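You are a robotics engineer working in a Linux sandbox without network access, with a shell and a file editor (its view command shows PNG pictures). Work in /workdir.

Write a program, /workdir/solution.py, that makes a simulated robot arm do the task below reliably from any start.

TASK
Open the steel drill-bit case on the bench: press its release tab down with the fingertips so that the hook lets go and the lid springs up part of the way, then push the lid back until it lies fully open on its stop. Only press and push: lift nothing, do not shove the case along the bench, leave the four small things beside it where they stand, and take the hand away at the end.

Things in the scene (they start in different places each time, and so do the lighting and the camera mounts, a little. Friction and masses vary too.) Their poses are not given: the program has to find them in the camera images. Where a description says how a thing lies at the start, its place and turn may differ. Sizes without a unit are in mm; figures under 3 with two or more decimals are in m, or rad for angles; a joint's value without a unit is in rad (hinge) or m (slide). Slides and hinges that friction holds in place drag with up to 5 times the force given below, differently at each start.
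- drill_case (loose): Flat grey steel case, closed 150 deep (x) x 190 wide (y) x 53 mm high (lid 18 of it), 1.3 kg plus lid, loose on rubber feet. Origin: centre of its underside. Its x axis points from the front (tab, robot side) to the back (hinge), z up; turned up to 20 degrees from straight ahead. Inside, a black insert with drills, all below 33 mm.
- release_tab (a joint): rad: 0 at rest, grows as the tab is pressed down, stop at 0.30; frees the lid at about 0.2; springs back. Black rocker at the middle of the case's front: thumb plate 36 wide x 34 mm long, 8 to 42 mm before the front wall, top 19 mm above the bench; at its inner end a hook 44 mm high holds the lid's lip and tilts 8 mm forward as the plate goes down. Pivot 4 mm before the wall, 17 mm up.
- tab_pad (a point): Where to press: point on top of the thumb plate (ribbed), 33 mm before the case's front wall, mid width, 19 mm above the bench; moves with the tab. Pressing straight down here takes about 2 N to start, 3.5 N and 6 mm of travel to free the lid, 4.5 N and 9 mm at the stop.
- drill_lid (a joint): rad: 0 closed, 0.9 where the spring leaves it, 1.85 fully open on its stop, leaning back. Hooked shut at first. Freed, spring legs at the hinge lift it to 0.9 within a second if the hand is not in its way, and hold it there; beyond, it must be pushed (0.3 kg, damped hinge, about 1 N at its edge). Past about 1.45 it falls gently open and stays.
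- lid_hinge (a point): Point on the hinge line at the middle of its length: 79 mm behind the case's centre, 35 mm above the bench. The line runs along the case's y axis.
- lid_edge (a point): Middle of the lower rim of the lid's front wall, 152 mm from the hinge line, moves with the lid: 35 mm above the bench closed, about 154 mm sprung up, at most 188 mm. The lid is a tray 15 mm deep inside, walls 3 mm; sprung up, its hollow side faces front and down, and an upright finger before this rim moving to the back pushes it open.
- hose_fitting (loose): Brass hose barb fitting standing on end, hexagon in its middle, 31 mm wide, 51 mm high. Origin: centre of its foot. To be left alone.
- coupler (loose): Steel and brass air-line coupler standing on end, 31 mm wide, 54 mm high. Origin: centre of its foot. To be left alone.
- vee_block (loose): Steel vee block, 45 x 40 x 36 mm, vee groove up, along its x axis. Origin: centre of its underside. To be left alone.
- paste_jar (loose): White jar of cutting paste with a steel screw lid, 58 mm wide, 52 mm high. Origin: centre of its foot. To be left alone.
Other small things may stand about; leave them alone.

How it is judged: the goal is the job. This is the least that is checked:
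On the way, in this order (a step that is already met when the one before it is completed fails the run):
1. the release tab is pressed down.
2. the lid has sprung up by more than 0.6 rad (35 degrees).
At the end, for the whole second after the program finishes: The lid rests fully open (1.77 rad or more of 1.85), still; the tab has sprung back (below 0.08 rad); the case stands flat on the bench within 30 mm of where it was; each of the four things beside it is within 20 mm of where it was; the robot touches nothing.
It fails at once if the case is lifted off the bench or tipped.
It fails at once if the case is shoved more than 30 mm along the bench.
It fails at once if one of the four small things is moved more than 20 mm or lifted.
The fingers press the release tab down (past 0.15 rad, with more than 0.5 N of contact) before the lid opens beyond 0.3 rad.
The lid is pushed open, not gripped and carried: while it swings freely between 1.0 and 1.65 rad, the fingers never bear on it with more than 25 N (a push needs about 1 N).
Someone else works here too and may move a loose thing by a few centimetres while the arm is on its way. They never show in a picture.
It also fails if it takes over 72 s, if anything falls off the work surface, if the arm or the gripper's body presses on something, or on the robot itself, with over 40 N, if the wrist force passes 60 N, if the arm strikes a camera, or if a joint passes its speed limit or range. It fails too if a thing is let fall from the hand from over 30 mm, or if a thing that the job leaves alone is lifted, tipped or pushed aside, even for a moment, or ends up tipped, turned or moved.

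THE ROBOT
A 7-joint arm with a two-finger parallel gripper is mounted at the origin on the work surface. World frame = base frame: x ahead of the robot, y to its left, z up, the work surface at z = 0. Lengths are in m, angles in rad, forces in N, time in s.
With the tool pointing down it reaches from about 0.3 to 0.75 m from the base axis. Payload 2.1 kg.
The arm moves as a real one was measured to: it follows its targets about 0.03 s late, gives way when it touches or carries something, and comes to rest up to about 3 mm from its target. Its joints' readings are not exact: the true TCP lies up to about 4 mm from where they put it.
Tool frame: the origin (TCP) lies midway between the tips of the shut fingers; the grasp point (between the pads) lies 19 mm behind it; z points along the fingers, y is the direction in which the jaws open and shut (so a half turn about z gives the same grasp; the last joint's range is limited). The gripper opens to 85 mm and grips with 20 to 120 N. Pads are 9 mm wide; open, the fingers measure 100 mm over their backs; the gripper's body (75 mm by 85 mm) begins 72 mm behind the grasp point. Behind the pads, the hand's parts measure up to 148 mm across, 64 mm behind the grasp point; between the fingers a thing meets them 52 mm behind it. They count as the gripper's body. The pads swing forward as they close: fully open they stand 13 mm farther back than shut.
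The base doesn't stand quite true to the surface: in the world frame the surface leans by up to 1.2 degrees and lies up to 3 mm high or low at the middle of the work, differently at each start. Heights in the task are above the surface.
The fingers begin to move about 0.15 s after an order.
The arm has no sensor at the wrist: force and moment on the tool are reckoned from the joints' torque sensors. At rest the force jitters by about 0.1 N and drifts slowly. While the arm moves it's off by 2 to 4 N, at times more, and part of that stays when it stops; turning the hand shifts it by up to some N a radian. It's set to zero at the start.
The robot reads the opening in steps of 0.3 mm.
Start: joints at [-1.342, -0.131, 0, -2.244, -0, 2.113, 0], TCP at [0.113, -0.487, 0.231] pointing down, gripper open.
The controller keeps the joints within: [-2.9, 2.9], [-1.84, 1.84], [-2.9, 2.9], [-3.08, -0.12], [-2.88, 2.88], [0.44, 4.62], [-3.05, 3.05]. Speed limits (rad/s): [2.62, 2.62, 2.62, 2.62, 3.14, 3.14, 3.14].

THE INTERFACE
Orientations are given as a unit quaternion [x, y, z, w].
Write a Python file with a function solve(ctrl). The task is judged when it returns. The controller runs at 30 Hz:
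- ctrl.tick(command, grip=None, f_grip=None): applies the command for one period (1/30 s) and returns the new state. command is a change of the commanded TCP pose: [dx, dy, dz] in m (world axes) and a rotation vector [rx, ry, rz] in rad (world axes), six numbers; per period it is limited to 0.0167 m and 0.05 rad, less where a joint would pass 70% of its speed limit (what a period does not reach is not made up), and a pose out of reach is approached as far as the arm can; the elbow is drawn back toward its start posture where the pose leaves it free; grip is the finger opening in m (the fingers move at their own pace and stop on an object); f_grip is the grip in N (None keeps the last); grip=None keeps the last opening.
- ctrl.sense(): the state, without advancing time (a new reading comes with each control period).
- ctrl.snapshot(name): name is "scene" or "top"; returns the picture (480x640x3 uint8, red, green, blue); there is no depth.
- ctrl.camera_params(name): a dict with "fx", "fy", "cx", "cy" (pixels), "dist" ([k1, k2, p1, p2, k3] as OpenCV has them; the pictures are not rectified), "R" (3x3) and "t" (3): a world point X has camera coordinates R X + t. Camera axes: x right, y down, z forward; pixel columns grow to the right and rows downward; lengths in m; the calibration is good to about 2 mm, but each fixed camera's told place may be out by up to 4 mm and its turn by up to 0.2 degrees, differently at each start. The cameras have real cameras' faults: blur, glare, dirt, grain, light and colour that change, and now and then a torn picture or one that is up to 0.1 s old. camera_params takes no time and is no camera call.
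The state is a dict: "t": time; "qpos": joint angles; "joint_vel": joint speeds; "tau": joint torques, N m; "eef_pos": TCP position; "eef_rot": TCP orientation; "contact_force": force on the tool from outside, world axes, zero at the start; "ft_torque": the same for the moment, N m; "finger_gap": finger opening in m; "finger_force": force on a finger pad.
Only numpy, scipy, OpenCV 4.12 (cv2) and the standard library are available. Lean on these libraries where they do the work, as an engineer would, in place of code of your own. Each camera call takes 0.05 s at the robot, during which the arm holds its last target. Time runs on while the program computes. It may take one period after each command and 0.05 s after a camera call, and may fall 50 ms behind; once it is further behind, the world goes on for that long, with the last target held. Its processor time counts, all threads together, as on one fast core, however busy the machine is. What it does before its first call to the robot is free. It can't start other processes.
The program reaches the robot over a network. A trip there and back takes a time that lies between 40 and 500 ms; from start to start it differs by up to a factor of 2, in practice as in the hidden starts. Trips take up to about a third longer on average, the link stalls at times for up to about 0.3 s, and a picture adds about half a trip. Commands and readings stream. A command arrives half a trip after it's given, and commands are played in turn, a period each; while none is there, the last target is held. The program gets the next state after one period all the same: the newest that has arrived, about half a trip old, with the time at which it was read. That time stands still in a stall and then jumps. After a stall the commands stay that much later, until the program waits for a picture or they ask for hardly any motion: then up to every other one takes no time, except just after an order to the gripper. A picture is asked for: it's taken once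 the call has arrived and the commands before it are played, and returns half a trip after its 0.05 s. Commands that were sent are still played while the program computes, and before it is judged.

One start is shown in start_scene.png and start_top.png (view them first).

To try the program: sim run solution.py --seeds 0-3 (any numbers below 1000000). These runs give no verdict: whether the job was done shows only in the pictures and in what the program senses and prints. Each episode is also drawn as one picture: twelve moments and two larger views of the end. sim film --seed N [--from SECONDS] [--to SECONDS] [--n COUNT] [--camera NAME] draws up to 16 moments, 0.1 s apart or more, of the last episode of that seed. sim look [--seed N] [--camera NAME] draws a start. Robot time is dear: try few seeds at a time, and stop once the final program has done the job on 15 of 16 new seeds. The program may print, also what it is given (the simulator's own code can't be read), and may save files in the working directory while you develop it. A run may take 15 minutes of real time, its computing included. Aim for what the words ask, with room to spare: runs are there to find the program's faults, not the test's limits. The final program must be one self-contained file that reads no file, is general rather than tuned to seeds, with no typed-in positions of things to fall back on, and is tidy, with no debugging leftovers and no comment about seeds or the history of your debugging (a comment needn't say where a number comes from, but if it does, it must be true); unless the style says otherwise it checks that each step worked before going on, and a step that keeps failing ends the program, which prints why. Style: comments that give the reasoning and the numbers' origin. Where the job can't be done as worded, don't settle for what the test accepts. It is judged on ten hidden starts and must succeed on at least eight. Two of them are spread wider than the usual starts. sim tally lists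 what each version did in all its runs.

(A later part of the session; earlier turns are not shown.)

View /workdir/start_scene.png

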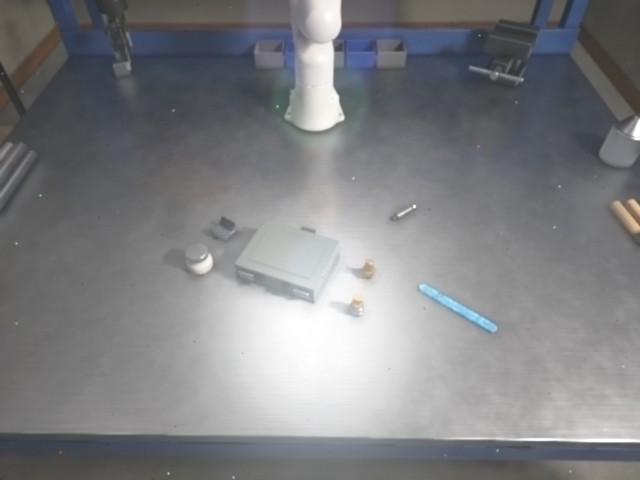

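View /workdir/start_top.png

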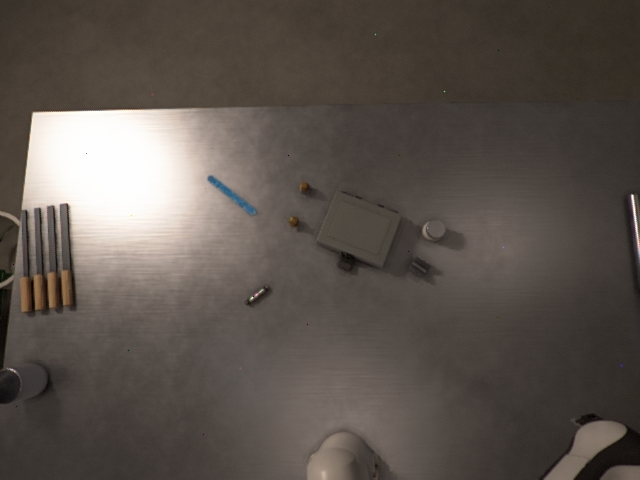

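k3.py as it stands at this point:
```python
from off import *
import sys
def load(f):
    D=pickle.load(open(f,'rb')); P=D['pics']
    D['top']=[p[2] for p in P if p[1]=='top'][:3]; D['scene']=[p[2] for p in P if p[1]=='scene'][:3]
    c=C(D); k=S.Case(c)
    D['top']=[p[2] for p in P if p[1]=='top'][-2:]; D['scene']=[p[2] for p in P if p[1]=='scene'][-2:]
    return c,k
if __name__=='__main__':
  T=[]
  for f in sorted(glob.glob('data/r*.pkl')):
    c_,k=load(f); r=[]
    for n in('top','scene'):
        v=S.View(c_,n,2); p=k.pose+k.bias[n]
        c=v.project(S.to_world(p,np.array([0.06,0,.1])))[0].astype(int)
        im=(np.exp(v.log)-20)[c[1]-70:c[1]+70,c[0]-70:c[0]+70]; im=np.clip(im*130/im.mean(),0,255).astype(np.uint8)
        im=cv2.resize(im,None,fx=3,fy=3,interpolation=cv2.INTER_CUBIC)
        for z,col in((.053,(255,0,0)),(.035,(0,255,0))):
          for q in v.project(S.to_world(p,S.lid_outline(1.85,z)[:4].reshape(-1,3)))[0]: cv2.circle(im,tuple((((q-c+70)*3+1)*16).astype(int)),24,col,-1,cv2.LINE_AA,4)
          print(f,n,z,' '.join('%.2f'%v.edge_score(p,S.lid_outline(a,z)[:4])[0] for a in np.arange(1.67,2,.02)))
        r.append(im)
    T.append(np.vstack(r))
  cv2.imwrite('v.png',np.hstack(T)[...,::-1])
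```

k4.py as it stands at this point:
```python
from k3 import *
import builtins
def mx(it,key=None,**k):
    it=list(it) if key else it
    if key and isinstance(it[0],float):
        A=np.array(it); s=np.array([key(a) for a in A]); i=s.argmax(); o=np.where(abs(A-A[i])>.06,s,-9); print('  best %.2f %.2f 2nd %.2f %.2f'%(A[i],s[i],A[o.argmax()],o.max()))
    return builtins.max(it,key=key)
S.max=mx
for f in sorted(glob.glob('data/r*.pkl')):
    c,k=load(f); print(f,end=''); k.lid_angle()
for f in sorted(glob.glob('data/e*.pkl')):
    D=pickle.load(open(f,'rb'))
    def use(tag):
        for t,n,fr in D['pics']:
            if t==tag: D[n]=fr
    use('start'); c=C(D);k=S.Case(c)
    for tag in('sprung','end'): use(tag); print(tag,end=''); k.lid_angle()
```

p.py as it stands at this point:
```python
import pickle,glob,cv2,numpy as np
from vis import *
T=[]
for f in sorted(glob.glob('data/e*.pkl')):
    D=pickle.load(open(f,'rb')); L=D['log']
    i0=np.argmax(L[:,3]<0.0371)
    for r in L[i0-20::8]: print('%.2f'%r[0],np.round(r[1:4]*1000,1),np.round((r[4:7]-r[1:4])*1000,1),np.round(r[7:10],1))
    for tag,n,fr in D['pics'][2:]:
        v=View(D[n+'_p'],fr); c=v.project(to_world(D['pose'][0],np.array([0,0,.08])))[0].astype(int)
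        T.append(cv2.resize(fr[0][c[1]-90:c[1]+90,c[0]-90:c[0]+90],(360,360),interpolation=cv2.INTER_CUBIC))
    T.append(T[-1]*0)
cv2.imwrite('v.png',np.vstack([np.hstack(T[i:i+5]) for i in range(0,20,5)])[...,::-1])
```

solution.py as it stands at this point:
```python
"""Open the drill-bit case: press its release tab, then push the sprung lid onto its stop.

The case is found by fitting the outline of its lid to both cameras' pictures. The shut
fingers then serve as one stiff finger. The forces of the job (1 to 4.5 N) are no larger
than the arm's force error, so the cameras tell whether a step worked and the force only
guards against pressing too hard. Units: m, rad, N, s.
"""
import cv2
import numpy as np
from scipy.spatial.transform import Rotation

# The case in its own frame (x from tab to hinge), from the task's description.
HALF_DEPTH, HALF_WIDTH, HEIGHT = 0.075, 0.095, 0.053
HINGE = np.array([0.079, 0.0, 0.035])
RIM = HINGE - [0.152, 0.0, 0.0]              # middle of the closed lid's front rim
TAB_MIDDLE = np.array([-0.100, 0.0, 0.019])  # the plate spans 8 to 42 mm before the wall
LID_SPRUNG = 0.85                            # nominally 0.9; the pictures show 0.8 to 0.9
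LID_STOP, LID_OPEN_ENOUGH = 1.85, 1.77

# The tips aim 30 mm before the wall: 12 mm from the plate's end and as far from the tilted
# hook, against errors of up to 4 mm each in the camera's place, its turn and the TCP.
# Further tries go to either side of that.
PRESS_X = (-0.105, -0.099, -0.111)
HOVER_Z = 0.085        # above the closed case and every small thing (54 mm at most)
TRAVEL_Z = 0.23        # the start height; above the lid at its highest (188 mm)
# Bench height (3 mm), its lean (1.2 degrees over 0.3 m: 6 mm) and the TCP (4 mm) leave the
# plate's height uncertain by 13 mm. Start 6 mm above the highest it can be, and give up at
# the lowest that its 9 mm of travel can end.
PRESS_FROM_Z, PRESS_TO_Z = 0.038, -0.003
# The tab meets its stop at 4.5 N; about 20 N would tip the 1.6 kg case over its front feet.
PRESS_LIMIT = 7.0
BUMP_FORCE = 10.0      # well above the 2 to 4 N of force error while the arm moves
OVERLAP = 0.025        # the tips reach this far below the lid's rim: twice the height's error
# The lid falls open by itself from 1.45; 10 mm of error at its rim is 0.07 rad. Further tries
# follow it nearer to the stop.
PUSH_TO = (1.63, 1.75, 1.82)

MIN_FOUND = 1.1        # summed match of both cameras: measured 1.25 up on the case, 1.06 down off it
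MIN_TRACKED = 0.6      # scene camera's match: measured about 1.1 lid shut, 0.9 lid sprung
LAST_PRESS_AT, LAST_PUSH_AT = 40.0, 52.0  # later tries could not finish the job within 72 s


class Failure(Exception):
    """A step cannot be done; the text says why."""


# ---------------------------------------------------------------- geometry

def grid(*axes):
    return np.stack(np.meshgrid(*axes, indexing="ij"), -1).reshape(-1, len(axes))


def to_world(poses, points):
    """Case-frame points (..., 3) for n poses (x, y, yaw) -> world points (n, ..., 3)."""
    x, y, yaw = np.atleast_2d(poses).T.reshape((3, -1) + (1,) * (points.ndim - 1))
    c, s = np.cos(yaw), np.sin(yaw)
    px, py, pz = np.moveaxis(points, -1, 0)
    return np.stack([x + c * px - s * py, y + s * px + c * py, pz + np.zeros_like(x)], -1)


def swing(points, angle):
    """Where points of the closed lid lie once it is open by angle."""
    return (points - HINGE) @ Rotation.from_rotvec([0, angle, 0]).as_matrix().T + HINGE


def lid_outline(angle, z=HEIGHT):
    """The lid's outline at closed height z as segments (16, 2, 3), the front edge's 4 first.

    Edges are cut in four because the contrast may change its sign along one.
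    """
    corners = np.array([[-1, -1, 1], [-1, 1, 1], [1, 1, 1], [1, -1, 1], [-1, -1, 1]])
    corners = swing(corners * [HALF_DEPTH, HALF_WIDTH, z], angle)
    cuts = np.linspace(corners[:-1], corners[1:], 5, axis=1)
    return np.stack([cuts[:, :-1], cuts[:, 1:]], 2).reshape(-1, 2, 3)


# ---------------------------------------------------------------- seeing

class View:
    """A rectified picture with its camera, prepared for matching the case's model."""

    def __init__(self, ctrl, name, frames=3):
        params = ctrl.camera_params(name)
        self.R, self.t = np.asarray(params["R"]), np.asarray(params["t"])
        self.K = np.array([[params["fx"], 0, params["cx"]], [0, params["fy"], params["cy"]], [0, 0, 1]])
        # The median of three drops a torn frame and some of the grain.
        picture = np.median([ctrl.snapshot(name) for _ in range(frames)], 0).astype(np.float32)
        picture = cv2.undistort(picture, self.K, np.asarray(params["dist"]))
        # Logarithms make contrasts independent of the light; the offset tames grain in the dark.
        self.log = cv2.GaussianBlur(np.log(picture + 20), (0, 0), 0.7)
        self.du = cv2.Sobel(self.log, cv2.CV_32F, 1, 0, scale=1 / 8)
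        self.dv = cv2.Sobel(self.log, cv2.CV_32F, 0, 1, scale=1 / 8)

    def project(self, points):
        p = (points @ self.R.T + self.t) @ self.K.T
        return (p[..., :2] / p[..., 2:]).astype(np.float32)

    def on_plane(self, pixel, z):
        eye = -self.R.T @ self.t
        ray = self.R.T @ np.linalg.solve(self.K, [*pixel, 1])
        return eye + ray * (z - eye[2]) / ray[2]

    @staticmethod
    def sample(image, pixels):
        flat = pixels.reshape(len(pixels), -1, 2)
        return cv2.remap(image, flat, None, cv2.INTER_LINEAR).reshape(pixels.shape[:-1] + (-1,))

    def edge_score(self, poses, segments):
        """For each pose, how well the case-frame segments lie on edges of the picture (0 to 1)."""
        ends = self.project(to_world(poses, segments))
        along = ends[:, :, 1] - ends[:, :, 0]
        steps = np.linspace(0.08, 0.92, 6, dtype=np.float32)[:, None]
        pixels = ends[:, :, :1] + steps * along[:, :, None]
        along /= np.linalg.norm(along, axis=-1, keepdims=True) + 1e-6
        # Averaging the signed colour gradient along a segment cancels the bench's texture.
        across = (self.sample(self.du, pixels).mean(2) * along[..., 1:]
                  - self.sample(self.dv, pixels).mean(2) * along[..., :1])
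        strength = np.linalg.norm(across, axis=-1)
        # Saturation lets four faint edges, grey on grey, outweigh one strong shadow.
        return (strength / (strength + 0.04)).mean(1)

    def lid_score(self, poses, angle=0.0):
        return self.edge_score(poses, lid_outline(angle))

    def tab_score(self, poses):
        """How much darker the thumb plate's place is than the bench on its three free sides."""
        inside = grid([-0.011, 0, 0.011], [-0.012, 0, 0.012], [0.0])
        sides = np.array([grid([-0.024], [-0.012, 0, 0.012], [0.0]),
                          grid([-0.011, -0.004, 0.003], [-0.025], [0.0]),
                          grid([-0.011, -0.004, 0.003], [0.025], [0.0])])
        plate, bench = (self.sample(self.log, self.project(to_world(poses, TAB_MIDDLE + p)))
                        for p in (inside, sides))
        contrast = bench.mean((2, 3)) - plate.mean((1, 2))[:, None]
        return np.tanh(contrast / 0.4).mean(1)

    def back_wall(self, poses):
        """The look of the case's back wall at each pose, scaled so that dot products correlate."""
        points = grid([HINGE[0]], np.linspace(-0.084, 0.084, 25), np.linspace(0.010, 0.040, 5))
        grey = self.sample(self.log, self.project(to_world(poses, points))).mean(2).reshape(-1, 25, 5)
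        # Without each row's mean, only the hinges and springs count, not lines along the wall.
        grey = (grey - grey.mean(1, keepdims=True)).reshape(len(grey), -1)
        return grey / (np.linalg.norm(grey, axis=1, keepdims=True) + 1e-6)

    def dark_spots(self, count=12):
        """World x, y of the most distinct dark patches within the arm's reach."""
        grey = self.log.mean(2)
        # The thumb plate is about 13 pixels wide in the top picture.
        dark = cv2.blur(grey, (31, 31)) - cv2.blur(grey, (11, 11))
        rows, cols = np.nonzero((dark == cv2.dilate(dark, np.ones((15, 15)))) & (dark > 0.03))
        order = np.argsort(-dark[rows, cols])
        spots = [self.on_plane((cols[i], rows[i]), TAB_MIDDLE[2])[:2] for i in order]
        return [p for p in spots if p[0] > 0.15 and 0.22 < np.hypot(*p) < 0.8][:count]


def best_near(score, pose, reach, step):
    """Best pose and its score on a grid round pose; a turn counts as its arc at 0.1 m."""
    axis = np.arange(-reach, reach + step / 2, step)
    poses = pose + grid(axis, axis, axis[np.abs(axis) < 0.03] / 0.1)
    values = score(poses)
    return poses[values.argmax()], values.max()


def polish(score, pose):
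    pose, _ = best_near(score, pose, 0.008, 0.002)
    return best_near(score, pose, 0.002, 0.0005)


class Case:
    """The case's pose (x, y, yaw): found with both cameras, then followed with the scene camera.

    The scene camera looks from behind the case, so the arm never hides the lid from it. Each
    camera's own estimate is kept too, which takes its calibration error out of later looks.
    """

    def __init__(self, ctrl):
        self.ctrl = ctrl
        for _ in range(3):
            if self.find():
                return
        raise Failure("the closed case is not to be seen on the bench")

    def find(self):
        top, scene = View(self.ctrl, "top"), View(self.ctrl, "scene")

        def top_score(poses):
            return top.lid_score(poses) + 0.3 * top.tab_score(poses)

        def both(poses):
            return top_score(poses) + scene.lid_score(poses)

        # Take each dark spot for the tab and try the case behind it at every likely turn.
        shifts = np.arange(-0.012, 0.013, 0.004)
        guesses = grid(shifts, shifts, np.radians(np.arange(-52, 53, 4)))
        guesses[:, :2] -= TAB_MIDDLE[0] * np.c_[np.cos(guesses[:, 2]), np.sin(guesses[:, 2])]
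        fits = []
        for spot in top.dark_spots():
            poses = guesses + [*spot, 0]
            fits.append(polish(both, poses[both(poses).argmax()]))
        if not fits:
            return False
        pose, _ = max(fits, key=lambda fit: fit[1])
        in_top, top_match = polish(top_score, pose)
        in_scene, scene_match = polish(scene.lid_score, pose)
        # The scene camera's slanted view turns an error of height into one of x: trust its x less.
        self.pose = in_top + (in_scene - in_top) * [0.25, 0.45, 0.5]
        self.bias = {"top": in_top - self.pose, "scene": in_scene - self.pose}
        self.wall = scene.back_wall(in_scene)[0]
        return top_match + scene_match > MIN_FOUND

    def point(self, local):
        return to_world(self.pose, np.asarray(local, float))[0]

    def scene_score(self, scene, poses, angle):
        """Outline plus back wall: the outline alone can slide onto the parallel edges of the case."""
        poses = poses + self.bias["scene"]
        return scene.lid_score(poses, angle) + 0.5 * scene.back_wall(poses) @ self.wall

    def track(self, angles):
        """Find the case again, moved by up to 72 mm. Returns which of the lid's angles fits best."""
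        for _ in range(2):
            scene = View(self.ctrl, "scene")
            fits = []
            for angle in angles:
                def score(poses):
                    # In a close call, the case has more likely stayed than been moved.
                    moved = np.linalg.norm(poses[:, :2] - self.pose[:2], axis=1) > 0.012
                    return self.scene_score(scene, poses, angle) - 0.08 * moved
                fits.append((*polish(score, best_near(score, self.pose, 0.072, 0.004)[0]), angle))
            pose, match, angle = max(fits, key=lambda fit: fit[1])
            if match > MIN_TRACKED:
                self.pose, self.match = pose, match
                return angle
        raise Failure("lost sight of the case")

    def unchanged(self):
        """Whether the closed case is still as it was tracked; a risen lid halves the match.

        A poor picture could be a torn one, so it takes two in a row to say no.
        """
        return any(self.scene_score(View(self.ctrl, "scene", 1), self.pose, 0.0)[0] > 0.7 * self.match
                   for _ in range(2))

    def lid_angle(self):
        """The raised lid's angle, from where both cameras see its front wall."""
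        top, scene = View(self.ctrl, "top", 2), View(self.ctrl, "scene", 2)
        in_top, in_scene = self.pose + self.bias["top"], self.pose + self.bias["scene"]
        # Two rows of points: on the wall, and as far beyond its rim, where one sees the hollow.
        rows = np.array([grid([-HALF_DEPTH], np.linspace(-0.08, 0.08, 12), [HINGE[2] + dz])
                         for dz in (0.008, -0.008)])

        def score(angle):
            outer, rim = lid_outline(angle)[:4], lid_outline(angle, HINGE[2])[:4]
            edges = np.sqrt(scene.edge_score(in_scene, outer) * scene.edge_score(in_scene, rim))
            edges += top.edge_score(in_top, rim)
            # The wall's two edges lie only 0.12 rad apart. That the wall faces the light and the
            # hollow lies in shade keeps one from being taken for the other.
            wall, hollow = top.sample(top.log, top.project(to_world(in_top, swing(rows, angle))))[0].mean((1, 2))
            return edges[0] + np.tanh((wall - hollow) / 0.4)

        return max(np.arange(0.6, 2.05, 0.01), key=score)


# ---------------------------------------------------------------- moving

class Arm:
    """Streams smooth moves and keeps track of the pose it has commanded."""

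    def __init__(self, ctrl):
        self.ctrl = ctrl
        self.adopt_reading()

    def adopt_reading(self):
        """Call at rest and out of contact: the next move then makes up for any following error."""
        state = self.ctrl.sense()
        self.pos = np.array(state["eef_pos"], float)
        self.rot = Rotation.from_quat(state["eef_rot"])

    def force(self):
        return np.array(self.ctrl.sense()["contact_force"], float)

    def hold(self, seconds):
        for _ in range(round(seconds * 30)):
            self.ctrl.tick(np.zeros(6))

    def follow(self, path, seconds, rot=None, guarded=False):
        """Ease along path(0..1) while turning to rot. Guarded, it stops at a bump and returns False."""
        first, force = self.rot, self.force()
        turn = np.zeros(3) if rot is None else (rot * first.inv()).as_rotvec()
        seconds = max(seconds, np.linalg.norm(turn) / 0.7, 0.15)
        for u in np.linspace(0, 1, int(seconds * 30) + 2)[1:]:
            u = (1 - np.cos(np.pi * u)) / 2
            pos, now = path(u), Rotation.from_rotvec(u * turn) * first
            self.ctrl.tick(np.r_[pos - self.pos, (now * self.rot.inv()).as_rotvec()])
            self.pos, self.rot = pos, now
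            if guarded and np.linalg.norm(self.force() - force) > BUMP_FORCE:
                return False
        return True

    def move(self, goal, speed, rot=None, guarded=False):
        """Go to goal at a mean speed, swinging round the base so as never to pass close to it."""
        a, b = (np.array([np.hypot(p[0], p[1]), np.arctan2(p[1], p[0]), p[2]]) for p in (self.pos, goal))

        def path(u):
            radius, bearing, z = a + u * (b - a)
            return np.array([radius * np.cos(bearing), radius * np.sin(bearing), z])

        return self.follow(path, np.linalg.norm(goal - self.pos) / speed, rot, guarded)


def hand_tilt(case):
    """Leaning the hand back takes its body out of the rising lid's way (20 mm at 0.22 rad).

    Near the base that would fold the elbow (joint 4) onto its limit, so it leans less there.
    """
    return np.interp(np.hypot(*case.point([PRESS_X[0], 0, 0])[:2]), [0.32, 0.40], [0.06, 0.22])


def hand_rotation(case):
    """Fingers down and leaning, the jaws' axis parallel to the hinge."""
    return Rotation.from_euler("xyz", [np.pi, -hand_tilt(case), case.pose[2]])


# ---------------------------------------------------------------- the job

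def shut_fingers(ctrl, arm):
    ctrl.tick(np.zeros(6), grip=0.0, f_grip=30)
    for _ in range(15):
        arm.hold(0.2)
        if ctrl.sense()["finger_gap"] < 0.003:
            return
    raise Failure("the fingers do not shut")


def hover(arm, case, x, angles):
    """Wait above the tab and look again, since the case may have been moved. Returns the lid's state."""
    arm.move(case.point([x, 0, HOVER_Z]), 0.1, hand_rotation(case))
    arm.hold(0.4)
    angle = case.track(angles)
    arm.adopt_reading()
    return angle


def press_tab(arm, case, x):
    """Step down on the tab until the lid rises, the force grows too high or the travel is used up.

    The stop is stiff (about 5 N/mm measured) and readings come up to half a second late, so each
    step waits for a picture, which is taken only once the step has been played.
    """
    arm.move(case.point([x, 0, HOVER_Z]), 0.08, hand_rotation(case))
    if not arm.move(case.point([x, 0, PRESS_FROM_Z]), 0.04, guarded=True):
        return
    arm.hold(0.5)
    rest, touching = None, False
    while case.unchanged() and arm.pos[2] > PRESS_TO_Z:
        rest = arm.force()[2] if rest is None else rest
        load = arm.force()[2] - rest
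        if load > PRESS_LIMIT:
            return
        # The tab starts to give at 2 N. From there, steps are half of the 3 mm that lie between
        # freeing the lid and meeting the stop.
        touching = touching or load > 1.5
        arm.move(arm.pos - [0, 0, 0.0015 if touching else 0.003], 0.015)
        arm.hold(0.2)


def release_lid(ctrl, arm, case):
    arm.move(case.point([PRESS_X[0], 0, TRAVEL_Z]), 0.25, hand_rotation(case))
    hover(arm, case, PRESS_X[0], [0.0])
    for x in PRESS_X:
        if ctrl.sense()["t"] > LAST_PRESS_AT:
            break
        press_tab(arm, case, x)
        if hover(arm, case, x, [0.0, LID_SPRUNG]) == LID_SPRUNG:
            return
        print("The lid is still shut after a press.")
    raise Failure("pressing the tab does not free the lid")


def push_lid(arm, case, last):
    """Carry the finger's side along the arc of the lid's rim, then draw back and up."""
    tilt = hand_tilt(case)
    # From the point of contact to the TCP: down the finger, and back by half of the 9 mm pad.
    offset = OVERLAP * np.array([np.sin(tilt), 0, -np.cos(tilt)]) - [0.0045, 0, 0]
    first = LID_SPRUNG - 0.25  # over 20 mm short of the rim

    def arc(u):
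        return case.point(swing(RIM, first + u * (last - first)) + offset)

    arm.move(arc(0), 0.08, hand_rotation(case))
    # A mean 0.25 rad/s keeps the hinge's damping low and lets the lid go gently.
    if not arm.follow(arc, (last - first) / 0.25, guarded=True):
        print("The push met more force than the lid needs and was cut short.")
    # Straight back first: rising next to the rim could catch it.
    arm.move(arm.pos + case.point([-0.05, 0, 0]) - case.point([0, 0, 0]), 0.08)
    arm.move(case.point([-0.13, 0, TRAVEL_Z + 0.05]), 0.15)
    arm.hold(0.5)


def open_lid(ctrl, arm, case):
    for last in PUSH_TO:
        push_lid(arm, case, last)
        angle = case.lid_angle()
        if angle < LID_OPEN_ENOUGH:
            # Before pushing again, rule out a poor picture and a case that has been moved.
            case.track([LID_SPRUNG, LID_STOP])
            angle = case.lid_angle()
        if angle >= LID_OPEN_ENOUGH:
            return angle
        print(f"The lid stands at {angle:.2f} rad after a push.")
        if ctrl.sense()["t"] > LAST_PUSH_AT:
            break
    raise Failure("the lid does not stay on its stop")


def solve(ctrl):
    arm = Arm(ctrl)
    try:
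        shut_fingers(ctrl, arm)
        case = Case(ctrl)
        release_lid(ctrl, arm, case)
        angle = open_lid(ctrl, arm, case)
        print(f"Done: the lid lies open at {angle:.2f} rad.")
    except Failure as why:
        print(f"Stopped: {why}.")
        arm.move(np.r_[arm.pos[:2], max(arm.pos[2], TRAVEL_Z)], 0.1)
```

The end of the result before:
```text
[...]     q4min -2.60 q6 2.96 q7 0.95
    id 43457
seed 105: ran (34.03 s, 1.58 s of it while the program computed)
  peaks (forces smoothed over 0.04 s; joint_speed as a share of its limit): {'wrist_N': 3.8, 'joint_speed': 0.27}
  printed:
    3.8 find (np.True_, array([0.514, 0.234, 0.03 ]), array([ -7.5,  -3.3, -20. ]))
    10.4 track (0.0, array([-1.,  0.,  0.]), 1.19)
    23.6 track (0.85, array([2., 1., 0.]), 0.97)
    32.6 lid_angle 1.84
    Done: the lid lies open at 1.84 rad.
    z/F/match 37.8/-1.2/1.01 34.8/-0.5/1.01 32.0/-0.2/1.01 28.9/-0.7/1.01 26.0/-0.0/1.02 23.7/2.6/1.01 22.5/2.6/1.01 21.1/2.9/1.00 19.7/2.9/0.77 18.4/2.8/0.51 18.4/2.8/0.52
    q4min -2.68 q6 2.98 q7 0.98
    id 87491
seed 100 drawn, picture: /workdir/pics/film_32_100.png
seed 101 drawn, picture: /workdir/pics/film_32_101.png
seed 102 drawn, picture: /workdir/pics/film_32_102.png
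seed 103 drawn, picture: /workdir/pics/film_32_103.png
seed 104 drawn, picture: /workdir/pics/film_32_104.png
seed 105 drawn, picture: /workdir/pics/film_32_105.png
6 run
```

```bash
cd /workdir; sed -i "s#glob.glob('data/r\*.pkl')#['data/r%s.pkl'%a for a in sys.argv[1:]]#" k3.py; python3 k3.py 70015 92622 43457 69375
```

View /workdir/v.png

```text
data/r43457.pkl top 0.053 0.22 0.34 0.35 0.69 0.67 0.31 0.31 0.39 0.31 0.46 0.52 0.48 0.28 0.23 0.20 0.20 0.22
data/r43457.pkl top 0.035 0.49 0.36 0.10 0.06 0.11 0.04 0.22 0.33 0.34 0.68 0.68 0.34 0.30 0.39 0.32 0.45 0.52
data/r43457.pkl scene 0.053 0.42 0.56 0.60 0.63 0.68 0.68 0.36 0.38 0.39 0.78 0.85 0.69 0.51 0.51 0.55 0.30 0.24
data/r43457.pkl scene 0.035 0.60 0.53 0.41 0.48 0.51 0.44 0.43 0.62 0.45 0.73 0.73 0.57 0.32 0.38 0.56 0.82 0.83
data/r69375.pkl top 0.053 0.15 0.80 0.88 0.87 0.77 0.47 0.19 0.28 0.30 0.26 0.24 0.17 0.11 0.10 0.08 0.05 0.04
data/r69375.pkl top 0.035 0.32 0.24 0.23 0.20 0.23 0.43 0.14 0.79 0.88 0.87 0.78 0.50 0.21 0.27 0.30 0.26 0.24
data/r69375.pkl scene 0.053 0.48 0.77 0.82 0.63 0.41 0.27 0.35 0.72 0.83 0.71 0.36 0.42 0.42 0.29 0.26 0.22 0.17
data/r69375.pkl scene 0.035 0.17 0.14 0.24 0.27 0.60 0.58 0.54 0.81 0.80 0.56 0.35 0.25 0.49 0.77 0.82 0.64 0.31
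data/r70015.pkl top 0.053 0.15 0.27 0.23 0.33 0.24 0.60 0.64 0.50 0.42 0.54 0.59 0.50 0.33 0.22 0.15 0.13 0.12
data/r70015.pkl top 0.035 0.53 0.53 0.35 0.11 0.13 0.16 0.15 0.26 0.23 0.33 0.24 0.59 0.64 0.52 0.42 0.52 0.59
data/r70015.pkl scene 0.053 0.28 0.37 0.39 0.60 0.41 0.51 0.31 0.28 0.39 0.76 0.84 0.67 0.43 0.31 0.52 0.35 0.30
data/r70015.pkl scene 0.035 0.44 0.53 0.55 0.44 0.47 0.42 0.27 0.27 0.49 0.62 0.46 0.36 0.30 0.28 0.53 0.80 0.82
data/r92622.pkl top 0.053 0.18 0.26 0.22 0.51 0.38 0.31 0.46 0.42 0.34 0.54 0.59 0.47 0.26 0.21 0.18 0.19 0.17
data/r92622.pkl top 0.035 0.43 0.25 0.10 0.09 0.11 0.10 0.18 0.26 0.22 0.51 0.40 0.31 0.45 0.42 0.34 0.52 0.59
data/r92622.pkl scene 0.053 0.44 0.26 0.50 0.74 0.69 0.42 0.29 0.40 0.43 0.75 0.73 0.50 0.45 0.54 0.28 0.19 0.22
data/r92622.pkl scene 0.035 0.43 0.35 0.48 0.44 0.53 0.39 0.37 0.33 0.63 0.73 0.68 0.32 0.34 0.38 0.56 0.76 0.69
```

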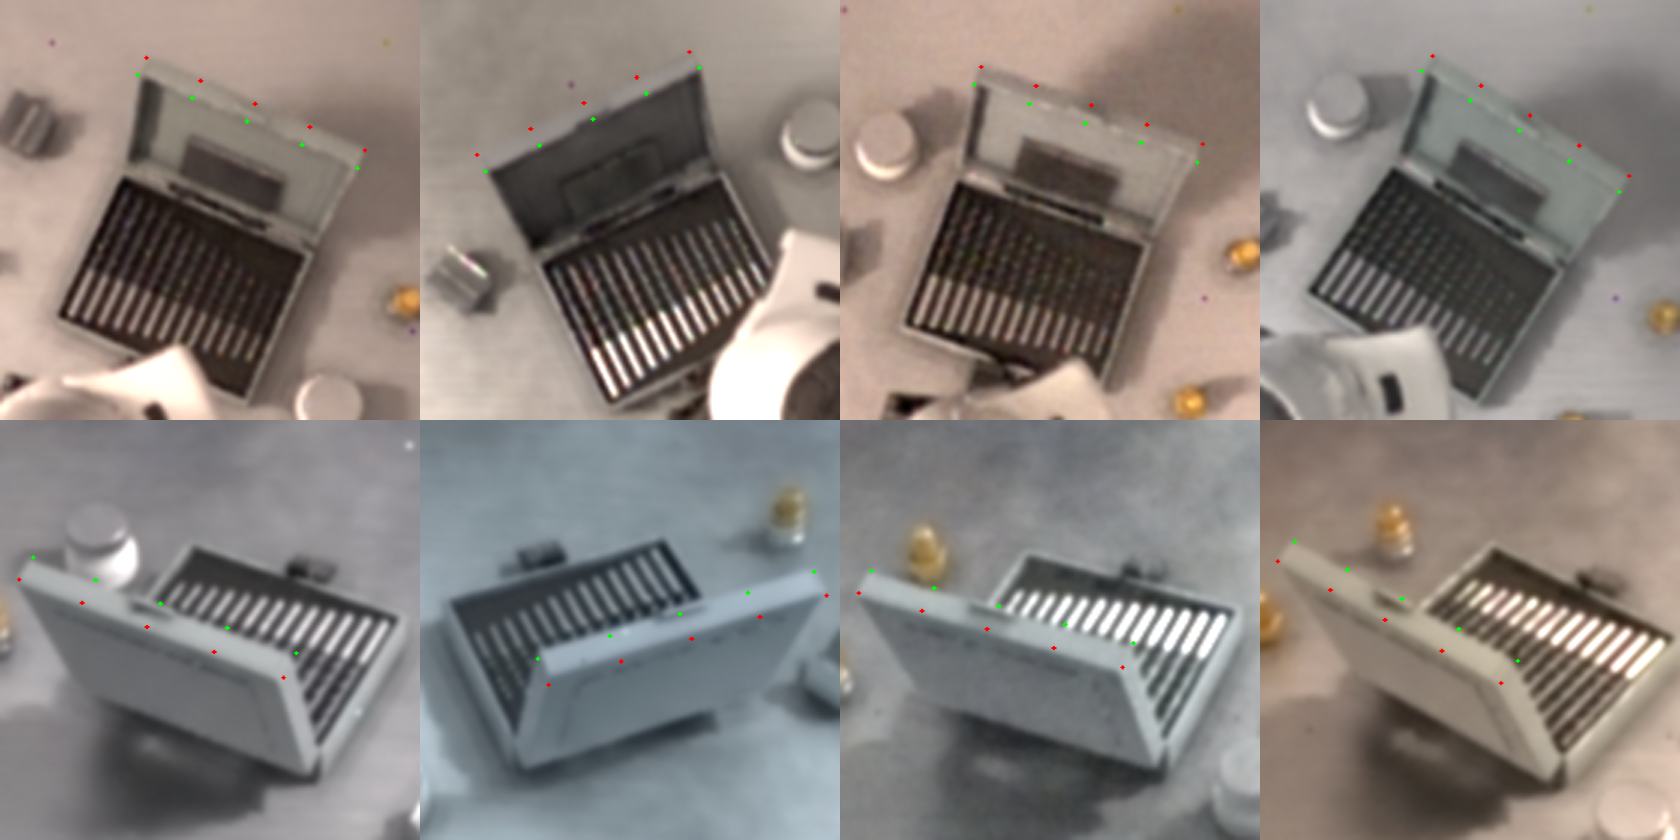

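```bash
cd /workdir; cat > k5.py <<'E'
from k3 import *
import os
A=np.arange(.6,2.05,.01)
def feats(c,k):
    F={}
    for n in('top','scene'):
        v=S.View(c,n,2); p=k.pose+k.bias[n]; R=[]
        for a in A:
            o,r=S.lid_outline(a),S.lid_outline(a,.035)
            e=lambda s:v.edge_score(p,s)[0]
            pts=S.swing(S.grid([-.075],np.r_[np.linspace(-.085,-.025,12),np.linspace(.025,.085,12)],[.044]),a)
            px=v.project(S.to_world(p,pts)); g=np.sqrt((v.sample(v.du,px)**2+v.sample(v.dv,px)**2).sum(-1))[0]
            ends=np.array([[o[0,0],r[0,0]],[o[3,1],r[3,1]]])
            R.append([e(o[:4]),e(r[:4]),(e(o[4:8])+e(o[12:]))/2,(e(r[4:8])+e(r[12:]))/2,e(ends),(g/(g+.04)).mean()])
        F[n]=np.array(R).T
    return F
DS=pickle.load(open('ds.pkl','rb')) if os.path.exists('ds.pkl') else {}
for f in sorted(glob.glob('data/r*.pkl')):
    if f not in DS: DS[f]=feats(*load(f))
for f in sorted(glob.glob('data/e*.pkl')):
    if f+'end' in DS: continue
    D=pickle.load(open(f,'rb'))
    def use(tag):
        for t,n,fr in D['pics']:
            if t==tag: D[n]=fr
    use('start'); c=C(D);k=S.Case(c)
    for tag in('sprung','end'): use(tag); DS[f+tag]=feats(c,k)
pickle.dump(DS,open('ds.pkl','wb'))
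V=[lambda f:np.sqrt(f[0]*f[1])+.5*(f[2]+f[3]),
   lambda f:np.sqrt(f[0]*f[1])+.5*(f[2]+f[3])-f[5],
   lambda f:np.sqrt(f[0]*f[1])+.5*(f[2]+f[3])+.5*f[4]-f[5],
   lambda f:f[0]+f[1]+f[2]+f[3]+f[4]-f[5],
   lambda f:f[0]+f[1]+f[2]+f[3]+f[4]-2*f[5]]
for n,F in DS.items():
    o=n[5:].ljust(16)
    for v in V:
        s=v(F['top'])+v(F['scene']); i=s.argmax(); z=np.where(abs(A-A[i])>.07,s,-9); o+=' | %.2f +%.2f (%.2f)'%(A[i],s[i]-z.max(),A[z.argmax()])
    print(o)
E
python3 k5.py
```

```text
r01688.pkl       | 1.83 +0.72 (1.30) | 1.83 +1.16 (1.99) | 1.83 +1.37 (1.72) | 1.83 +1.85 (1.71) | 1.83 +2.38 (1.71)
r37853.pkl       | 1.84 +0.63 (1.75) | 1.84 +1.08 (2.02) | 1.84 +1.23 (1.74) | 1.84 +1.70 (1.71) | 1.84 +2.21 (1.71)
r43457.pkl       | 1.87 +0.73 (1.94) | 1.86 +0.98 (1.98) | 1.85 +1.34 (1.98) | 1.86 +2.05 (1.75) | 1.85 +2.46 (1.98)
r49869.pkl       | 1.84 +0.31 (1.71) | 1.85 +0.98 (1.71) | 1.85 +0.64 (1.71) | 1.85 +0.50 (1.71) | 1.85 +1.19 (1.71)
r69375.pkl       | 1.82 +0.43 (1.75) | 1.83 +0.88 (1.73) | 1.83 +0.84 (1.73) | 1.83 +1.11 (1.71) | 1.83 +1.53 (1.73)
r70015.pkl       | 1.88 +0.62 (1.56) | 1.88 +0.69 (1.99) | 1.85 +0.92 (1.69) | 1.85 +1.49 (1.77) | 1.86 +1.66 (1.99)
r71611.pkl       | 1.72 +0.23 (1.84) | 1.85 +0.33 (1.72) | 1.84 +0.25 (1.72) | 1.84 +0.10 (1.72) | 1.84 +0.66 (1.72)
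r87491.pkl       | 1.85 +0.42 (1.76) | 1.85 +0.74 (1.67) | 1.85 +1.00 (1.97) | 1.85 +1.64 (1.75) | 1.85 +1.80 (1.97)
r92622.pkl       | 1.86 +0.58 (1.30) | 1.85 +0.75 (2.03) | 1.85 +1.15 (2.04) | 1.85 +1.83 (1.75) | 1.85 +2.23 (1.74)
r95659.pkl       | 1.85 +0.43 (1.73) | 1.86 +0.97 (1.72) | 1.86 +0.62 (1.72) | 1.86 +0.36 (1.73) | 1.86 +0.95 (1.73)
e025.pklsprung   | 0.79 +0.42 (0.91) | 0.90 +0.10 (1.02) | 0.90 +0.13 (0.99) | 0.79 +0.06 (0.91) | 0.90 +0.31 (1.02)
e025.pklend      | 1.84 +0.29 (1.71) | 1.84 +0.84 (1.71) | 1.84 +0.78 (1.71) | 1.84 +0.89 (1.72) | 1.84 +1.48 (1.72)
e275.pklsprung   | 0.88 +0.30 (0.77) | 0.88 +0.36 (0.77) | 0.88 +0.47 (0.79) | 0.88 +0.86 (0.79) | 0.88 +0.90 (0.79)
e275.pklend      | 1.83 +0.26 (1.70) | 1.84 +0.43 (1.70) | 1.84 +0.38 (1.70) | 1.84 +0.50 (1.72) | 1.84 +0.76 (1.72)
```

```bash
cd /workdir; python3 - <<'E'
s=open('solution.py').read()
a=s.index('    def lid_angle('); b=s.index('# ---------------------------------------------------------------- moving')
s=s[:a]+'''    def lid_angle(self):
        """The raised lid's angle, from both cameras."""
        views = [(View(self.ctrl, name, 2), self.pose + bias) for name, bias in self.bias.items()]
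        return max(np.arange(0.6, 2.05, 0.01),
                   key=lambda angle: sum(view.raised_lid_score(pose, angle) for view, pose in views))


'''+s[b:]
s=s.replace('''    def tab_score(''','''    def raised_lid_score(self, pose, angle):
        """Match of the whole raised lid: the edges of its front and side walls, and a plain front wall.

        The front wall's two edges lie only 0.12 rad apart. Taking one for the other puts the
        wall's place on the drills or the bench, where the picture is not plain.
        """
        outer, rim = lid_outline(angle), lid_outline(angle, HINGE[2])
        sides = np.r_[4:8, 12:16]
        corners = np.array([[outer[0, 0], rim[0, 0]], [outer[3, 1], rim[3, 1]]])
        edges = sum(self.edge_score(pose, part)[0]
                    for part in (outer[:4], rim[:4], outer[sides], rim[sides], corners))
        half = np.linspace(0.025, 0.085, 12)  # leaves out the lip in the wall's middle
        wall = swing(grid([-HALF_DEPTH], np.r_[-half, half], [(HEIGHT + HINGE[2]) / 2]), angle)
        pixels = self.project(to_world(pose, wall))
        clutter = np.linalg.norm(np.hypot(self.sample(self.du, pixels), self.sample(self.dv, pixels)), axis=-1)
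        return edges - 2 * saturate(clutter).mean()

    def tab_score(''')
s=s.replace('''        strength = np.linalg.norm(across, axis=-1)
        # Saturation lets four faint edges, grey on grey, outweigh one strong shadow.
        return (strength / (strength + 0.04)).mean(1)
''','''        return saturate(np.linalg.norm(across, axis=-1)).mean(1)
''')
s=s.replace('''class View:''','''def saturate(gradient):
    """Maps a gradient to 0..1, so that four faint edges, grey on grey, outweigh one strong shadow."""
    return gradient / (gradient + 0.04)


class View:''')
s=s.replace('''# The lid falls open by itself from 1.45; 10 mm of error at its rim is 0.07 rad. Further tries
# follow it nearer to the stop.
PUSH_TO = (1.63, 1.75, 1.82)''','''# The lid falls open by itself from 1.45; 10 mm of error at its rim is 0.07 rad. Even a second
# try ends well short of the stop: pushing against it, 0.18 m up, could tip the case.
PUSH_TO = (1.63, 1.70)''')
s=s.replace('''                    moved = np.linalg.norm(poses[:, :2] - self.pose[:2], axis=1) > 0.012
                    return self.scene_score(scene, poses, angle) - 0.08 * moved
''','''                    return self.scene_score(scene, poses, angle) - 0.08 * self.moved(poses)
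''')
s=s.replace('''                self.pose, self.match = pose, match
                return angle''','''                self.match = match
                # A raised lid, its angle only assumed, gives a coarser pose than the closed one did.
                if angle == 0.0 or self.moved(pose):
                    self.pose = pose
                return angle''')
s=s.replace('''    def track(''','''    def moved(self, poses):
        """Whether poses differ from the known one by more than the fit's scatter (up to 10 mm)."""
        return np.linalg.norm((poses - self.pose) * [1, 1, 0.1], axis=-1) > 0.012

    def track(''')
open('solution.py','w').write(s)
E
cat > k4.py <<'E'
from k3 import *
for f in sorted(glob.glob('data/r*.pkl')):
    c,k=load(f); t=time.time(); print(f,round(k.lid_angle(),2),round(time.time()-t,2))
E
python3 k4.py
cat solution.py hook.py > dev.py; cat >> dev.py <<'E'
# dev only: pretend the case was moved after the first look
_f=Case.find
def _f2(self):
    r=_f(self); g=np.random.default_rng(int(abs(self.pose[0])*1e5)); a=g.uniform(0,6.28)
    self.pose=self.pose+[.04*np.cos(a),.04*np.sin(a),g.uniform(-.15,.15)]; return r
Case.find=_f2
E
sim run dev.py --seeds 102,106-108
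```

```text
data/r01688.pkl 1.83 0.99
data/r37853.pkl 1.84 0.88
data/r43457.pkl 1.85 0.78
data/r49869.pkl 1.85 0.85
data/r69375.pkl 1.83 0.9
data/r70015.pkl 1.86 0.65
data/r71611.pkl 1.84 0.77
data/r87491.pkl 1.85 0.78
data/r92622.pkl 1.85 0.98
data/r95659.pkl 1.86 1.14
seed 102: ran (36.28 s, 1.54 s of it while the program computed)
  peaks (forces smoothed over 0.04 s; joint_speed as a share of its limit): {'wrist_N': 3.68, 'joint_speed': 0.25}
  printed:
    3.9 find (np.True_, array([ 0.572, -0.049, -0.598]), array([ 0. , -1.4,  0. ]))
    10.0 track (0.0, array([ 36.5, -16.5, -90. ]), 1.21)
    25.5 track (0.85, array([0., 0., 0.]), 0.91)
    34.8 lid_angle 1.85
    Done: the lid lies open at 1.85 rad.
    z/F/match 37.8/0.0/1.02 34.3/0.5/1.02 31.4/0.3/1.02 28.7/0.3/1.02 25.5/0.5/1.03 22.5/0.0/1.04 19.4/0.2/1.03 17.2/2.3/1.03 16.0/2.8/1.03 14.6/2.6/1.03 13.2/3.6/0.77 11.9/3.5/0.41 11.9/3.5/0.42
    q4min -2.75 q6 2.94 q7 1.13
    id 92622
seed 106: ran (36.81 s, 2.09 s of it while the program computed)
  peaks (forces smoothed over 0.04 s; joint_speed as a share of its limit): {'wrist_N': 3.48, 'joint_speed': 0.31}
  printed:
    4.3 find (np.True_, array([ 0.538, -0.07 , -0.072]), array([ 1.5,  1.6, 12.5]))
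    10.3 track (0.0, array([   4.,  -40., -130.]), 1.22)
    26.0 track (0.85, array([0., 0., 0.]), 1.12)
    35.4 lid_angle 1.83
    Done: the lid lies open at 1.83 rad.
    z/F/match 38.3/1.0/1.07 35.2/1.0/1.07 32.2/0.9/1.07 29.2/0.2/1.07 26.2/1.1/1.07 23.2/0.7/1.07 20.2/1.1/1.07 17.3/2.5/1.07 14.6/3.0/1.07 13.6/3.1/1.07 12.0/3.3/0.81 10.8/3.5/0.50 10.8/3.6/0.45
    q4min -2.82 q6 3.13 q7 0.37
    id 78673
seed 107: ran (33.42 s, 1.98 s of it while the program computed)
  peaks (forces smoothed over 0.04 s; joint_speed as a share of its limit): {'wrist_N': 3.63, 'joint_speed': 0.29}
  printed:
    3.7 find (np.True_, array([ 0.565, -0.091, -0.329]), array([  4.5,   2.8, -15. ]))
    9.7 track (0.0, array([-23.5, -32.5, -60. ]), 1.07)
    22.7 track (0.85, array([0., 0., 0.]), 1.13)
    32.0 lid_angle 1.86
    Done: the lid lies open at 1.86 rad.
    z/F/match 38.4/2.4/1.06 35.4/1.5/1.05 32.4/2.0/1.06 29.4/1.3/1.07 26.4/0.4/1.08 23.4/1.0/1.07 20.9/2.8/1.08 18.1/3.4/1.08 15.3/3.7/0.69 15.3/3.8/0.61
    q4min -2.70 q6 3.06 q7 0.50
    id 36573
seed 108: ran (38.55 s, 2.35 s of it while the program computed)
  peaks (forces smoothed over 0.04 s; joint_speed as a share of its limit): {'wrist_N': 3.24, 'joint_speed': 0.29}
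  printed:
    4.5 find (np.True_, array([ 0.593, -0.002,  0.067]), array([-4.1,  1.4,  2.5]))
    10.9 track (0.0, array([ -38.5,  -10.5, -125. ]), 1.19)
    27.4 track (0.85, array([0., 0., 0.]), 0.94)
    37.1 lid_angle 1.84
    Done: the lid lies open at 1.84 rad.
    z/F/match 38.7/-0.0/1.08 35.6/-0.1/1.08 32.5/0.2/1.08 29.5/0.4/1.08 26.6/-0.8/1.08 23.6/1.3/1.08 20.7/2.0/1.08 19.9/1.7/1.08 18.3/2.0/1.08 17.0/2.4/1.08 15.6/1.8/1.08 14.2/1.9/0.58 14.3/2.0/0.39
    q4min -2.65 q6 3.05 q7 0.37
    id 59715
seed 102 drawn, picture: /workdir/pics/film_36_102.png
seed 106 drawn, picture: /workdir/pics/film_36_106.png
seed 107 drawn, picture: /workdir/pics/film_36_107.png
seed 108 drawn, picture: /workdir/pics/film_36_108.png
4 run
```

```bash
cd /workdir; python3 - <<'E'
s=open('solution.py').read()
s=s.replace("MIN_FOUND = 1.1        # summed match of both cameras: measured 1.25 up on the case, 1.06 down off it","MIN_FOUND = 1.1        # both cameras' match: measured over 1.25 on the case, under 1.07 off it")
s=s.replace("LID_SPRUNG = 0.85                            # nominally 0.9; the pictures show 0.8 to 0.9","LID_SPRUNG = 0.85                            # nominally 0.9; fits to the pictures give 0.8 to 0.9")
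s=s.replace('''Leaning the hand back takes its body out of the rising lid's way (20 mm at 0.22 rad).''','''Leaning the hand back takes its body out of the rising lid's way (by 20 mm at 0.22 rad).''')
s=s.replace("each\n    camera's own estimate is kept too, which takes its calibration error out of later looks.","X")
s=s.replace("    arm.move(case.point([x, 0, HOVER_Z]), 0.08, hand_rotation(case))\n    if not arm.move(case.point([x, 0, PRESS_FROM_Z]), 0.04, guarded=True):\n        return","    arm.move(case.point([x, 0, HOVER_Z]), 0.08, hand_rotation(case))\n    if not arm.move(case.point([x, 0, PRESS_FROM_Z]), 0.04, guarded=True):\n        print(\"The fingers met something above the tab.\")\n        return")
open('solution.py','w').write(s)
E
sed -n '1,45p;195,400p' solution.py; sim run solution.py --seeds 200-207
```

```text
"""Open the drill-bit case: press its release tab, then push the sprung lid onto its stop.

The case is found by fitting the outline of its lid to both cameras' pictures. The shut
fingers then serve as one stiff finger. The forces of the job (1 to 4.5 N) are no larger
than the arm's force error, so the cameras tell whether a step worked and the force only
guards against pressing too hard. Units: m, rad, N, s.
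"""
import cv2
import numpy as np
from scipy.spatial.transform import Rotation

# The case in its own frame (x from tab to hinge), from the task's description.
HALF_DEPTH, HALF_WIDTH, HEIGHT = 0.075, 0.095, 0.053
HINGE = np.array([0.079, 0.0, 0.035])
RIM = HINGE - [0.152, 0.0, 0.0]              # middle of the closed lid's front rim
TAB_MIDDLE = np.array([-0.100, 0.0, 0.019])  # the plate spans 8 to 42 mm before the wall
LID_SPRUNG = 0.85                            # nominally 0.9; fits to the pictures give 0.8 to 0.9
LID_STOP, LID_OPEN_ENOUGH = 1.85, 1.77

# The tips aim 30 mm before the wall: 12 mm from the plate's end and as far from the tilted
# hook, against errors of up to 4 mm each in the camera's place, its turn and the TCP.
# Further tries go to either side of that.
PRESS_X = (-0.105, -0.099, -0.111)
HOVER_Z = 0.085        # above the closed case and every small thing (54 mm at most)
TRAVEL_Z = 0.23        # the start height; above the lid at its highest (188 mm)
# Bench height (3 mm), its lean (1.2 degrees over 0.3 m: 6 mm) and the TCP (4 mm) leave the
# plate's height uncertain by 13 mm. Start 6 mm above the highest it can be, and give up at
# the lowest that its 9 mm of travel can end.
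PRESS_FROM_Z, PRESS_TO_Z = 0.038, -0.003
# The tab meets its stop at 4.5 N; about 20 N would tip the 1.6 kg case over its front feet.
PRESS_LIMIT = 7.0
BUMP_FORCE = 10.0      # well above the 2 to 4 N of force error while the arm moves
OVERLAP = 0.025        # the tips reach this far below the lid's rim: twice the height's error
# The lid falls open by itself from 1.45; 10 mm of error at its rim is 0.07 rad. Even a second
# try ends well short of the stop: pushing against it, 0.18 m up, could tip the case.
PUSH_TO = (1.63, 1.70)

MIN_FOUND = 1.1        # both cameras' match: measured over 1.25 on the case, under 1.07 off it
MIN_TRACKED = 0.6      # scene camera's match: measured about 1.1 lid shut, 0.9 lid sprung
LAST_PRESS_AT, LAST_PUSH_AT = 40.0, 52.0  # later tries could not finish the job within 72 s


class Failure(Exception):
    """A step cannot be done; the text says why."""

    def __init__(self, ctrl):
        self.ctrl = ctrl
        for _ in range(3):
            if self.find():
                return
        raise Failure("the closed case is not to be seen on the bench")

    def find(self):
        top, scene = View(self.ctrl, "top"), View(self.ctrl, "scene")

        def top_score(poses):
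            return top.lid_score(poses) + 0.3 * top.tab_score(poses)

        def both(poses):
            return top_score(poses) + scene.lid_score(poses)

        # Take each dark spot for the tab and try the case behind it at every likely turn.
        shifts = np.arange(-0.012, 0.013, 0.004)
        guesses = grid(shifts, shifts, np.radians(np.arange(-52, 53, 4)))
        guesses[:, :2] -= TAB_MIDDLE[0] * np.c_[np.cos(guesses[:, 2]), np.sin(guesses[:, 2])]
        fits = []
        for spot in top.dark_spots():
            poses = guesses + [*spot, 0]
            fits.append(polish(both, poses[both(poses).argmax()]))
        if not fits:
            return False
        pose, _ = max(fits, key=lambda fit: fit[1])
        in_top, top_match = polish(top_score, pose)
        in_scene, scene_match = polish(scene.lid_score, pose)
        # The scene camera's slanted view turns an error of height into one of x: trust its x less.
        self.pose = in_top + (in_scene - in_top) * [0.25, 0.45, 0.5]
        self.bias = {"top": in_top - self.pose, "scene": in_scene - self.pose}
        self.wall = scene.back_wall(in_scene)[0]
        return top_match + scene_match > MIN_FOUND

    def point(self, local):
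        return to_world(self.pose, np.asarray(local, float))[0]

    def scene_score(self, scene, poses, angle):
        """Outline plus back wall: the outline alone can slide onto the parallel edges of the case."""
        poses = poses + self.bias["scene"]
        return scene.lid_score(poses, angle) + 0.5 * scene.back_wall(poses) @ self.wall

    def moved(self, poses):
        """Whether poses differ from the known one by more than the fit's scatter (up to 10 mm)."""
        return np.linalg.norm((poses - self.pose) * [1, 1, 0.1], axis=-1) > 0.012

    def track(self, angles):
        """Find the case again, moved by up to 72 mm. Returns which of the lid's angles fits best."""
        for _ in range(2):
            scene = View(self.ctrl, "scene")
            fits = []
            for angle in angles:
                def score(poses):
                    # In a close call, the case has more likely stayed than been moved.
                    return self.scene_score(scene, poses, angle) - 0.08 * self.moved(poses)
                fits.append((*polish(score, best_near(score, self.pose, 0.072, 0.004)[0]), angle))
            pose, match, angle = max(fits, key=lambda fit: fit[1])
            if match > MIN_TRACKED:
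                self.match = match
                # A raised lid, its angle only assumed, gives a coarser pose than the closed one did.
                if angle == 0.0 or self.moved(pose):
                    self.pose = pose
                return angle
        raise Failure("lost sight of the case")

    def unchanged(self):
        """Whether the closed case is still as it was tracked; a risen lid halves the match.

        A poor picture could be a torn one, so it takes two in a row to say no.
        """
        return any(self.scene_score(View(self.ctrl, "scene", 1), self.pose, 0.0)[0] > 0.7 * self.match
                   for _ in range(2))

    def lid_angle(self):
        """The raised lid's angle, from both cameras."""
        views = [(View(self.ctrl, name, 2), self.pose + bias) for name, bias in self.bias.items()]
        return max(np.arange(0.6, 2.05, 0.01),
                   key=lambda angle: sum(view.raised_lid_score(pose, angle) for view, pose in views))


# ---------------------------------------------------------------- moving

class Arm:
    """Streams smooth moves and keeps track of the pose it has commanded."""

    def __init__(self, ctrl):
        self.ctrl = ctrl
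        self.adopt_reading()

    def adopt_reading(self):
        """Call at rest and out of contact: the next move then makes up for any following error."""
        state = self.ctrl.sense()
        self.pos = np.array(state["eef_pos"], float)
        self.rot = Rotation.from_quat(state["eef_rot"])

    def force(self):
        return np.array(self.ctrl.sense()["contact_force"], float)

    def hold(self, seconds):
        for _ in range(round(seconds * 30)):
            self.ctrl.tick(np.zeros(6))

    def follow(self, path, seconds, rot=None, guarded=False):
        """Ease along path(0..1) while turning to rot. Guarded, it stops at a bump and returns False."""
        first, force = self.rot, self.force()
        turn = np.zeros(3) if rot is None else (rot * first.inv()).as_rotvec()
        seconds = max(seconds, np.linalg.norm(turn) / 0.7, 0.15)
        for u in np.linspace(0, 1, int(seconds * 30) + 2)[1:]:
            u = (1 - np.cos(np.pi * u)) / 2
            pos, now = path(u), Rotation.from_rotvec(u * turn) * first
            self.ctrl.tick(np.r_[pos - self.pos, (now * self.rot.inv()).as_rotvec()])
            self.pos, self.rot = pos, now
            if guarded and np.linalg.norm(self.force() - force) > BUMP_FORCE:
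                return False
        return True

    def move(self, goal, speed, rot=None, guarded=False):
        """Go to goal at a mean speed, swinging round the base so as never to pass close to it."""
        a, b = (np.array([np.hypot(p[0], p[1]), np.arctan2(p[1], p[0]), p[2]]) for p in (self.pos, goal))

        def path(u):
            radius, bearing, z = a + u * (b - a)
            return np.array([radius * np.cos(bearing), radius * np.sin(bearing), z])

        return self.follow(path, np.linalg.norm(goal - self.pos) / speed, rot, guarded)


def hand_tilt(case):
    """Leaning the hand back takes its body out of the rising lid's way (by 20 mm at 0.22 rad).

    Near the base that would fold the elbow (joint 4) onto its limit, so it leans less there.
    """
    return np.interp(np.hypot(*case.point([PRESS_X[0], 0, 0])[:2]), [0.32, 0.40], [0.06, 0.22])


def hand_rotation(case):
    """Fingers down and leaning, the jaws' axis parallel to the hinge."""
    return Rotation.from_euler("xyz", [np.pi, -hand_tilt(case), case.pose[2]])


# ---------------------------------------------------------------- the job

def shut_fingers(ctrl, arm):
    ctrl.tick(np.zeros(6), grip=0.0, f_grip=30)
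    for _ in range(15):
        arm.hold(0.2)
        if ctrl.sense()["finger_gap"] < 0.003:
            return
    raise Failure("the fingers do not shut")


def hover(arm, case, x, angles):
    """Wait above the tab and look again, since the case may have been moved. Returns the lid's state."""
    arm.move(case.point([x, 0, HOVER_Z]), 0.1, hand_rotation(case))
    arm.hold(0.4)
    angle = case.track(angles)
    arm.adopt_reading()
    return angle


def press_tab(arm, case, x):
    """Step down on the tab until the lid rises, the force grows too high or the travel is used up.

    The stop is stiff (about 5 N/mm measured) and readings come up to half a second late, so each
    step waits for a picture, which is taken only once the step has been played.
    """
    arm.move(case.point([x, 0, HOVER_Z]), 0.08, hand_rotation(case))
    if not arm.move(case.point([x, 0, PRESS_FROM_Z]), 0.04, guarded=True):
        print("The fingers met something above the tab.")
        return
    arm.hold(0.5)
    rest, touching = None, False
    while case.unchanged() and arm.pos[2] > PRESS_TO_Z:
        rest = arm.force()[2] if rest is None else rest
        load = arm.force()[2] - rest
        if load > PRESS_LIMIT:
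            return
        # The tab starts to give at 2 N. From there, steps are half of the 3 mm that lie between
        # freeing the lid and meeting the stop.
        touching = touching or load > 1.5
        arm.move(arm.pos - [0, 0, 0.0015 if touching else 0.003], 0.015)
        arm.hold(0.2)


def release_lid(ctrl, arm, case):
    arm.move(case.point([PRESS_X[0], 0, TRAVEL_Z]), 0.25, hand_rotation(case))
    hover(arm, case, PRESS_X[0], [0.0])
    for x in PRESS_X:
        if ctrl.sense()["t"] > LAST_PRESS_AT:
            break
        press_tab(arm, case, x)
        if hover(arm, case, x, [0.0, LID_SPRUNG]) == LID_SPRUNG:
            return
        print("The lid is still shut after a press.")
    raise Failure("pressing the tab does not free the lid")


def push_lid(arm, case, last):
    """Carry the finger's side along the arc of the lid's rim, then draw back and up."""
    tilt = hand_tilt(case)
    # From the point of contact to the TCP: down the finger, and back by half of the 9 mm pad.
    offset = OVERLAP * np.array([np.sin(tilt), 0, -np.cos(tilt)]) - [0.0045, 0, 0]
    first = LID_SPRUNG - 0.25  # over 20 mm short of the rim

    def arc(u):
seed 200: ran (42.11 s, 1.7 s of it while the program computed)
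  peaks (forces smoothed over 0.04 s; joint_speed as a share of its limit): {'wrist_N': 4.73, 'joint_speed': 0.27}
  printed:
    Done: the lid lies open at 1.83 rad.
seed 201: ran (38.41 s, 1.54 s of it while the program computed)
  peaks (forces smoothed over 0.04 s; joint_speed as a share of its limit): {'wrist_N': 9.11, 'joint_speed': 0.32}
  printed:
    Done: the lid lies open at 1.83 rad.
seed 202: ran (38.85 s, 1.57 s of it while the program computed)
  peaks (forces smoothed over 0.04 s; joint_speed as a share of its limit): {'wrist_N': 4.14, 'joint_speed': 0.27}
  printed:
    Done: the lid lies open at 1.84 rad.
seed 203: ran (35.0 s, 1.61 s of it while the program computed)
  peaks (forces smoothed over 0.04 s; joint_speed as a share of its limit): {'wrist_N': 3.57, 'joint_speed': 0.28}
  printed:
    Done: the lid lies open at 1.85 rad.
seed 204: ran (36.12 s, 1.93 s of it while the program computed)
  peaks (forces smoothed over 0.04 s; joint_speed as a share of its limit): {'wrist_N': 3.59, 'joint_speed': 0.24}
  printed:
    Done: the lid lies open at 1.86 rad.
seed 205: ran (39.08 s, 2.12 s of it while the program computed)
  peaks (forces smoothed over 0.04 s; joint_speed as a share of its limit): {'wrist_N': 2.81, 'joint_speed': 0.28}
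  printed:
    Done: the lid lies open at 1.86 rad.
seed 206: ran (37.42 s, 2.06 s of it while the program computed)
  peaks (forces smoothed over 0.04 s; joint_speed as a share of its limit): {'wrist_N': 8.09, 'joint_speed': 0.28}
  printed:
    Done: the lid lies open at 1.82 rad.
seed 207: ran (31.67 s, 1.76 s of it while the program computed)
  peaks (forces smoothed over 0.04 s; joint_speed as a share of its limit): {'wrist_N': 3.78, 'joint_speed': 0.3}
  printed:
    Done: the lid lies open at 1.88 rad.
seed 200 drawn, picture: /workdir/pics/film_44_200.png
seed 201 drawn, picture: /workdir/pics/film_44_201.png
seed 202 drawn, picture: /workdir/pics/film_44_202.png
seed 203 drawn, picture: /workdir/pics/film_44_203.png
seed 204 drawn, picture: /workdir/pics/film_44_204.png
seed 205 drawn, picture: /workdir/pics/film_44_205.png
seed 206 drawn, picture: /workdir/pics/film_44_206.png
seed 207 drawn, picture: /workdir/pics/film_44_207.png
8 run
```

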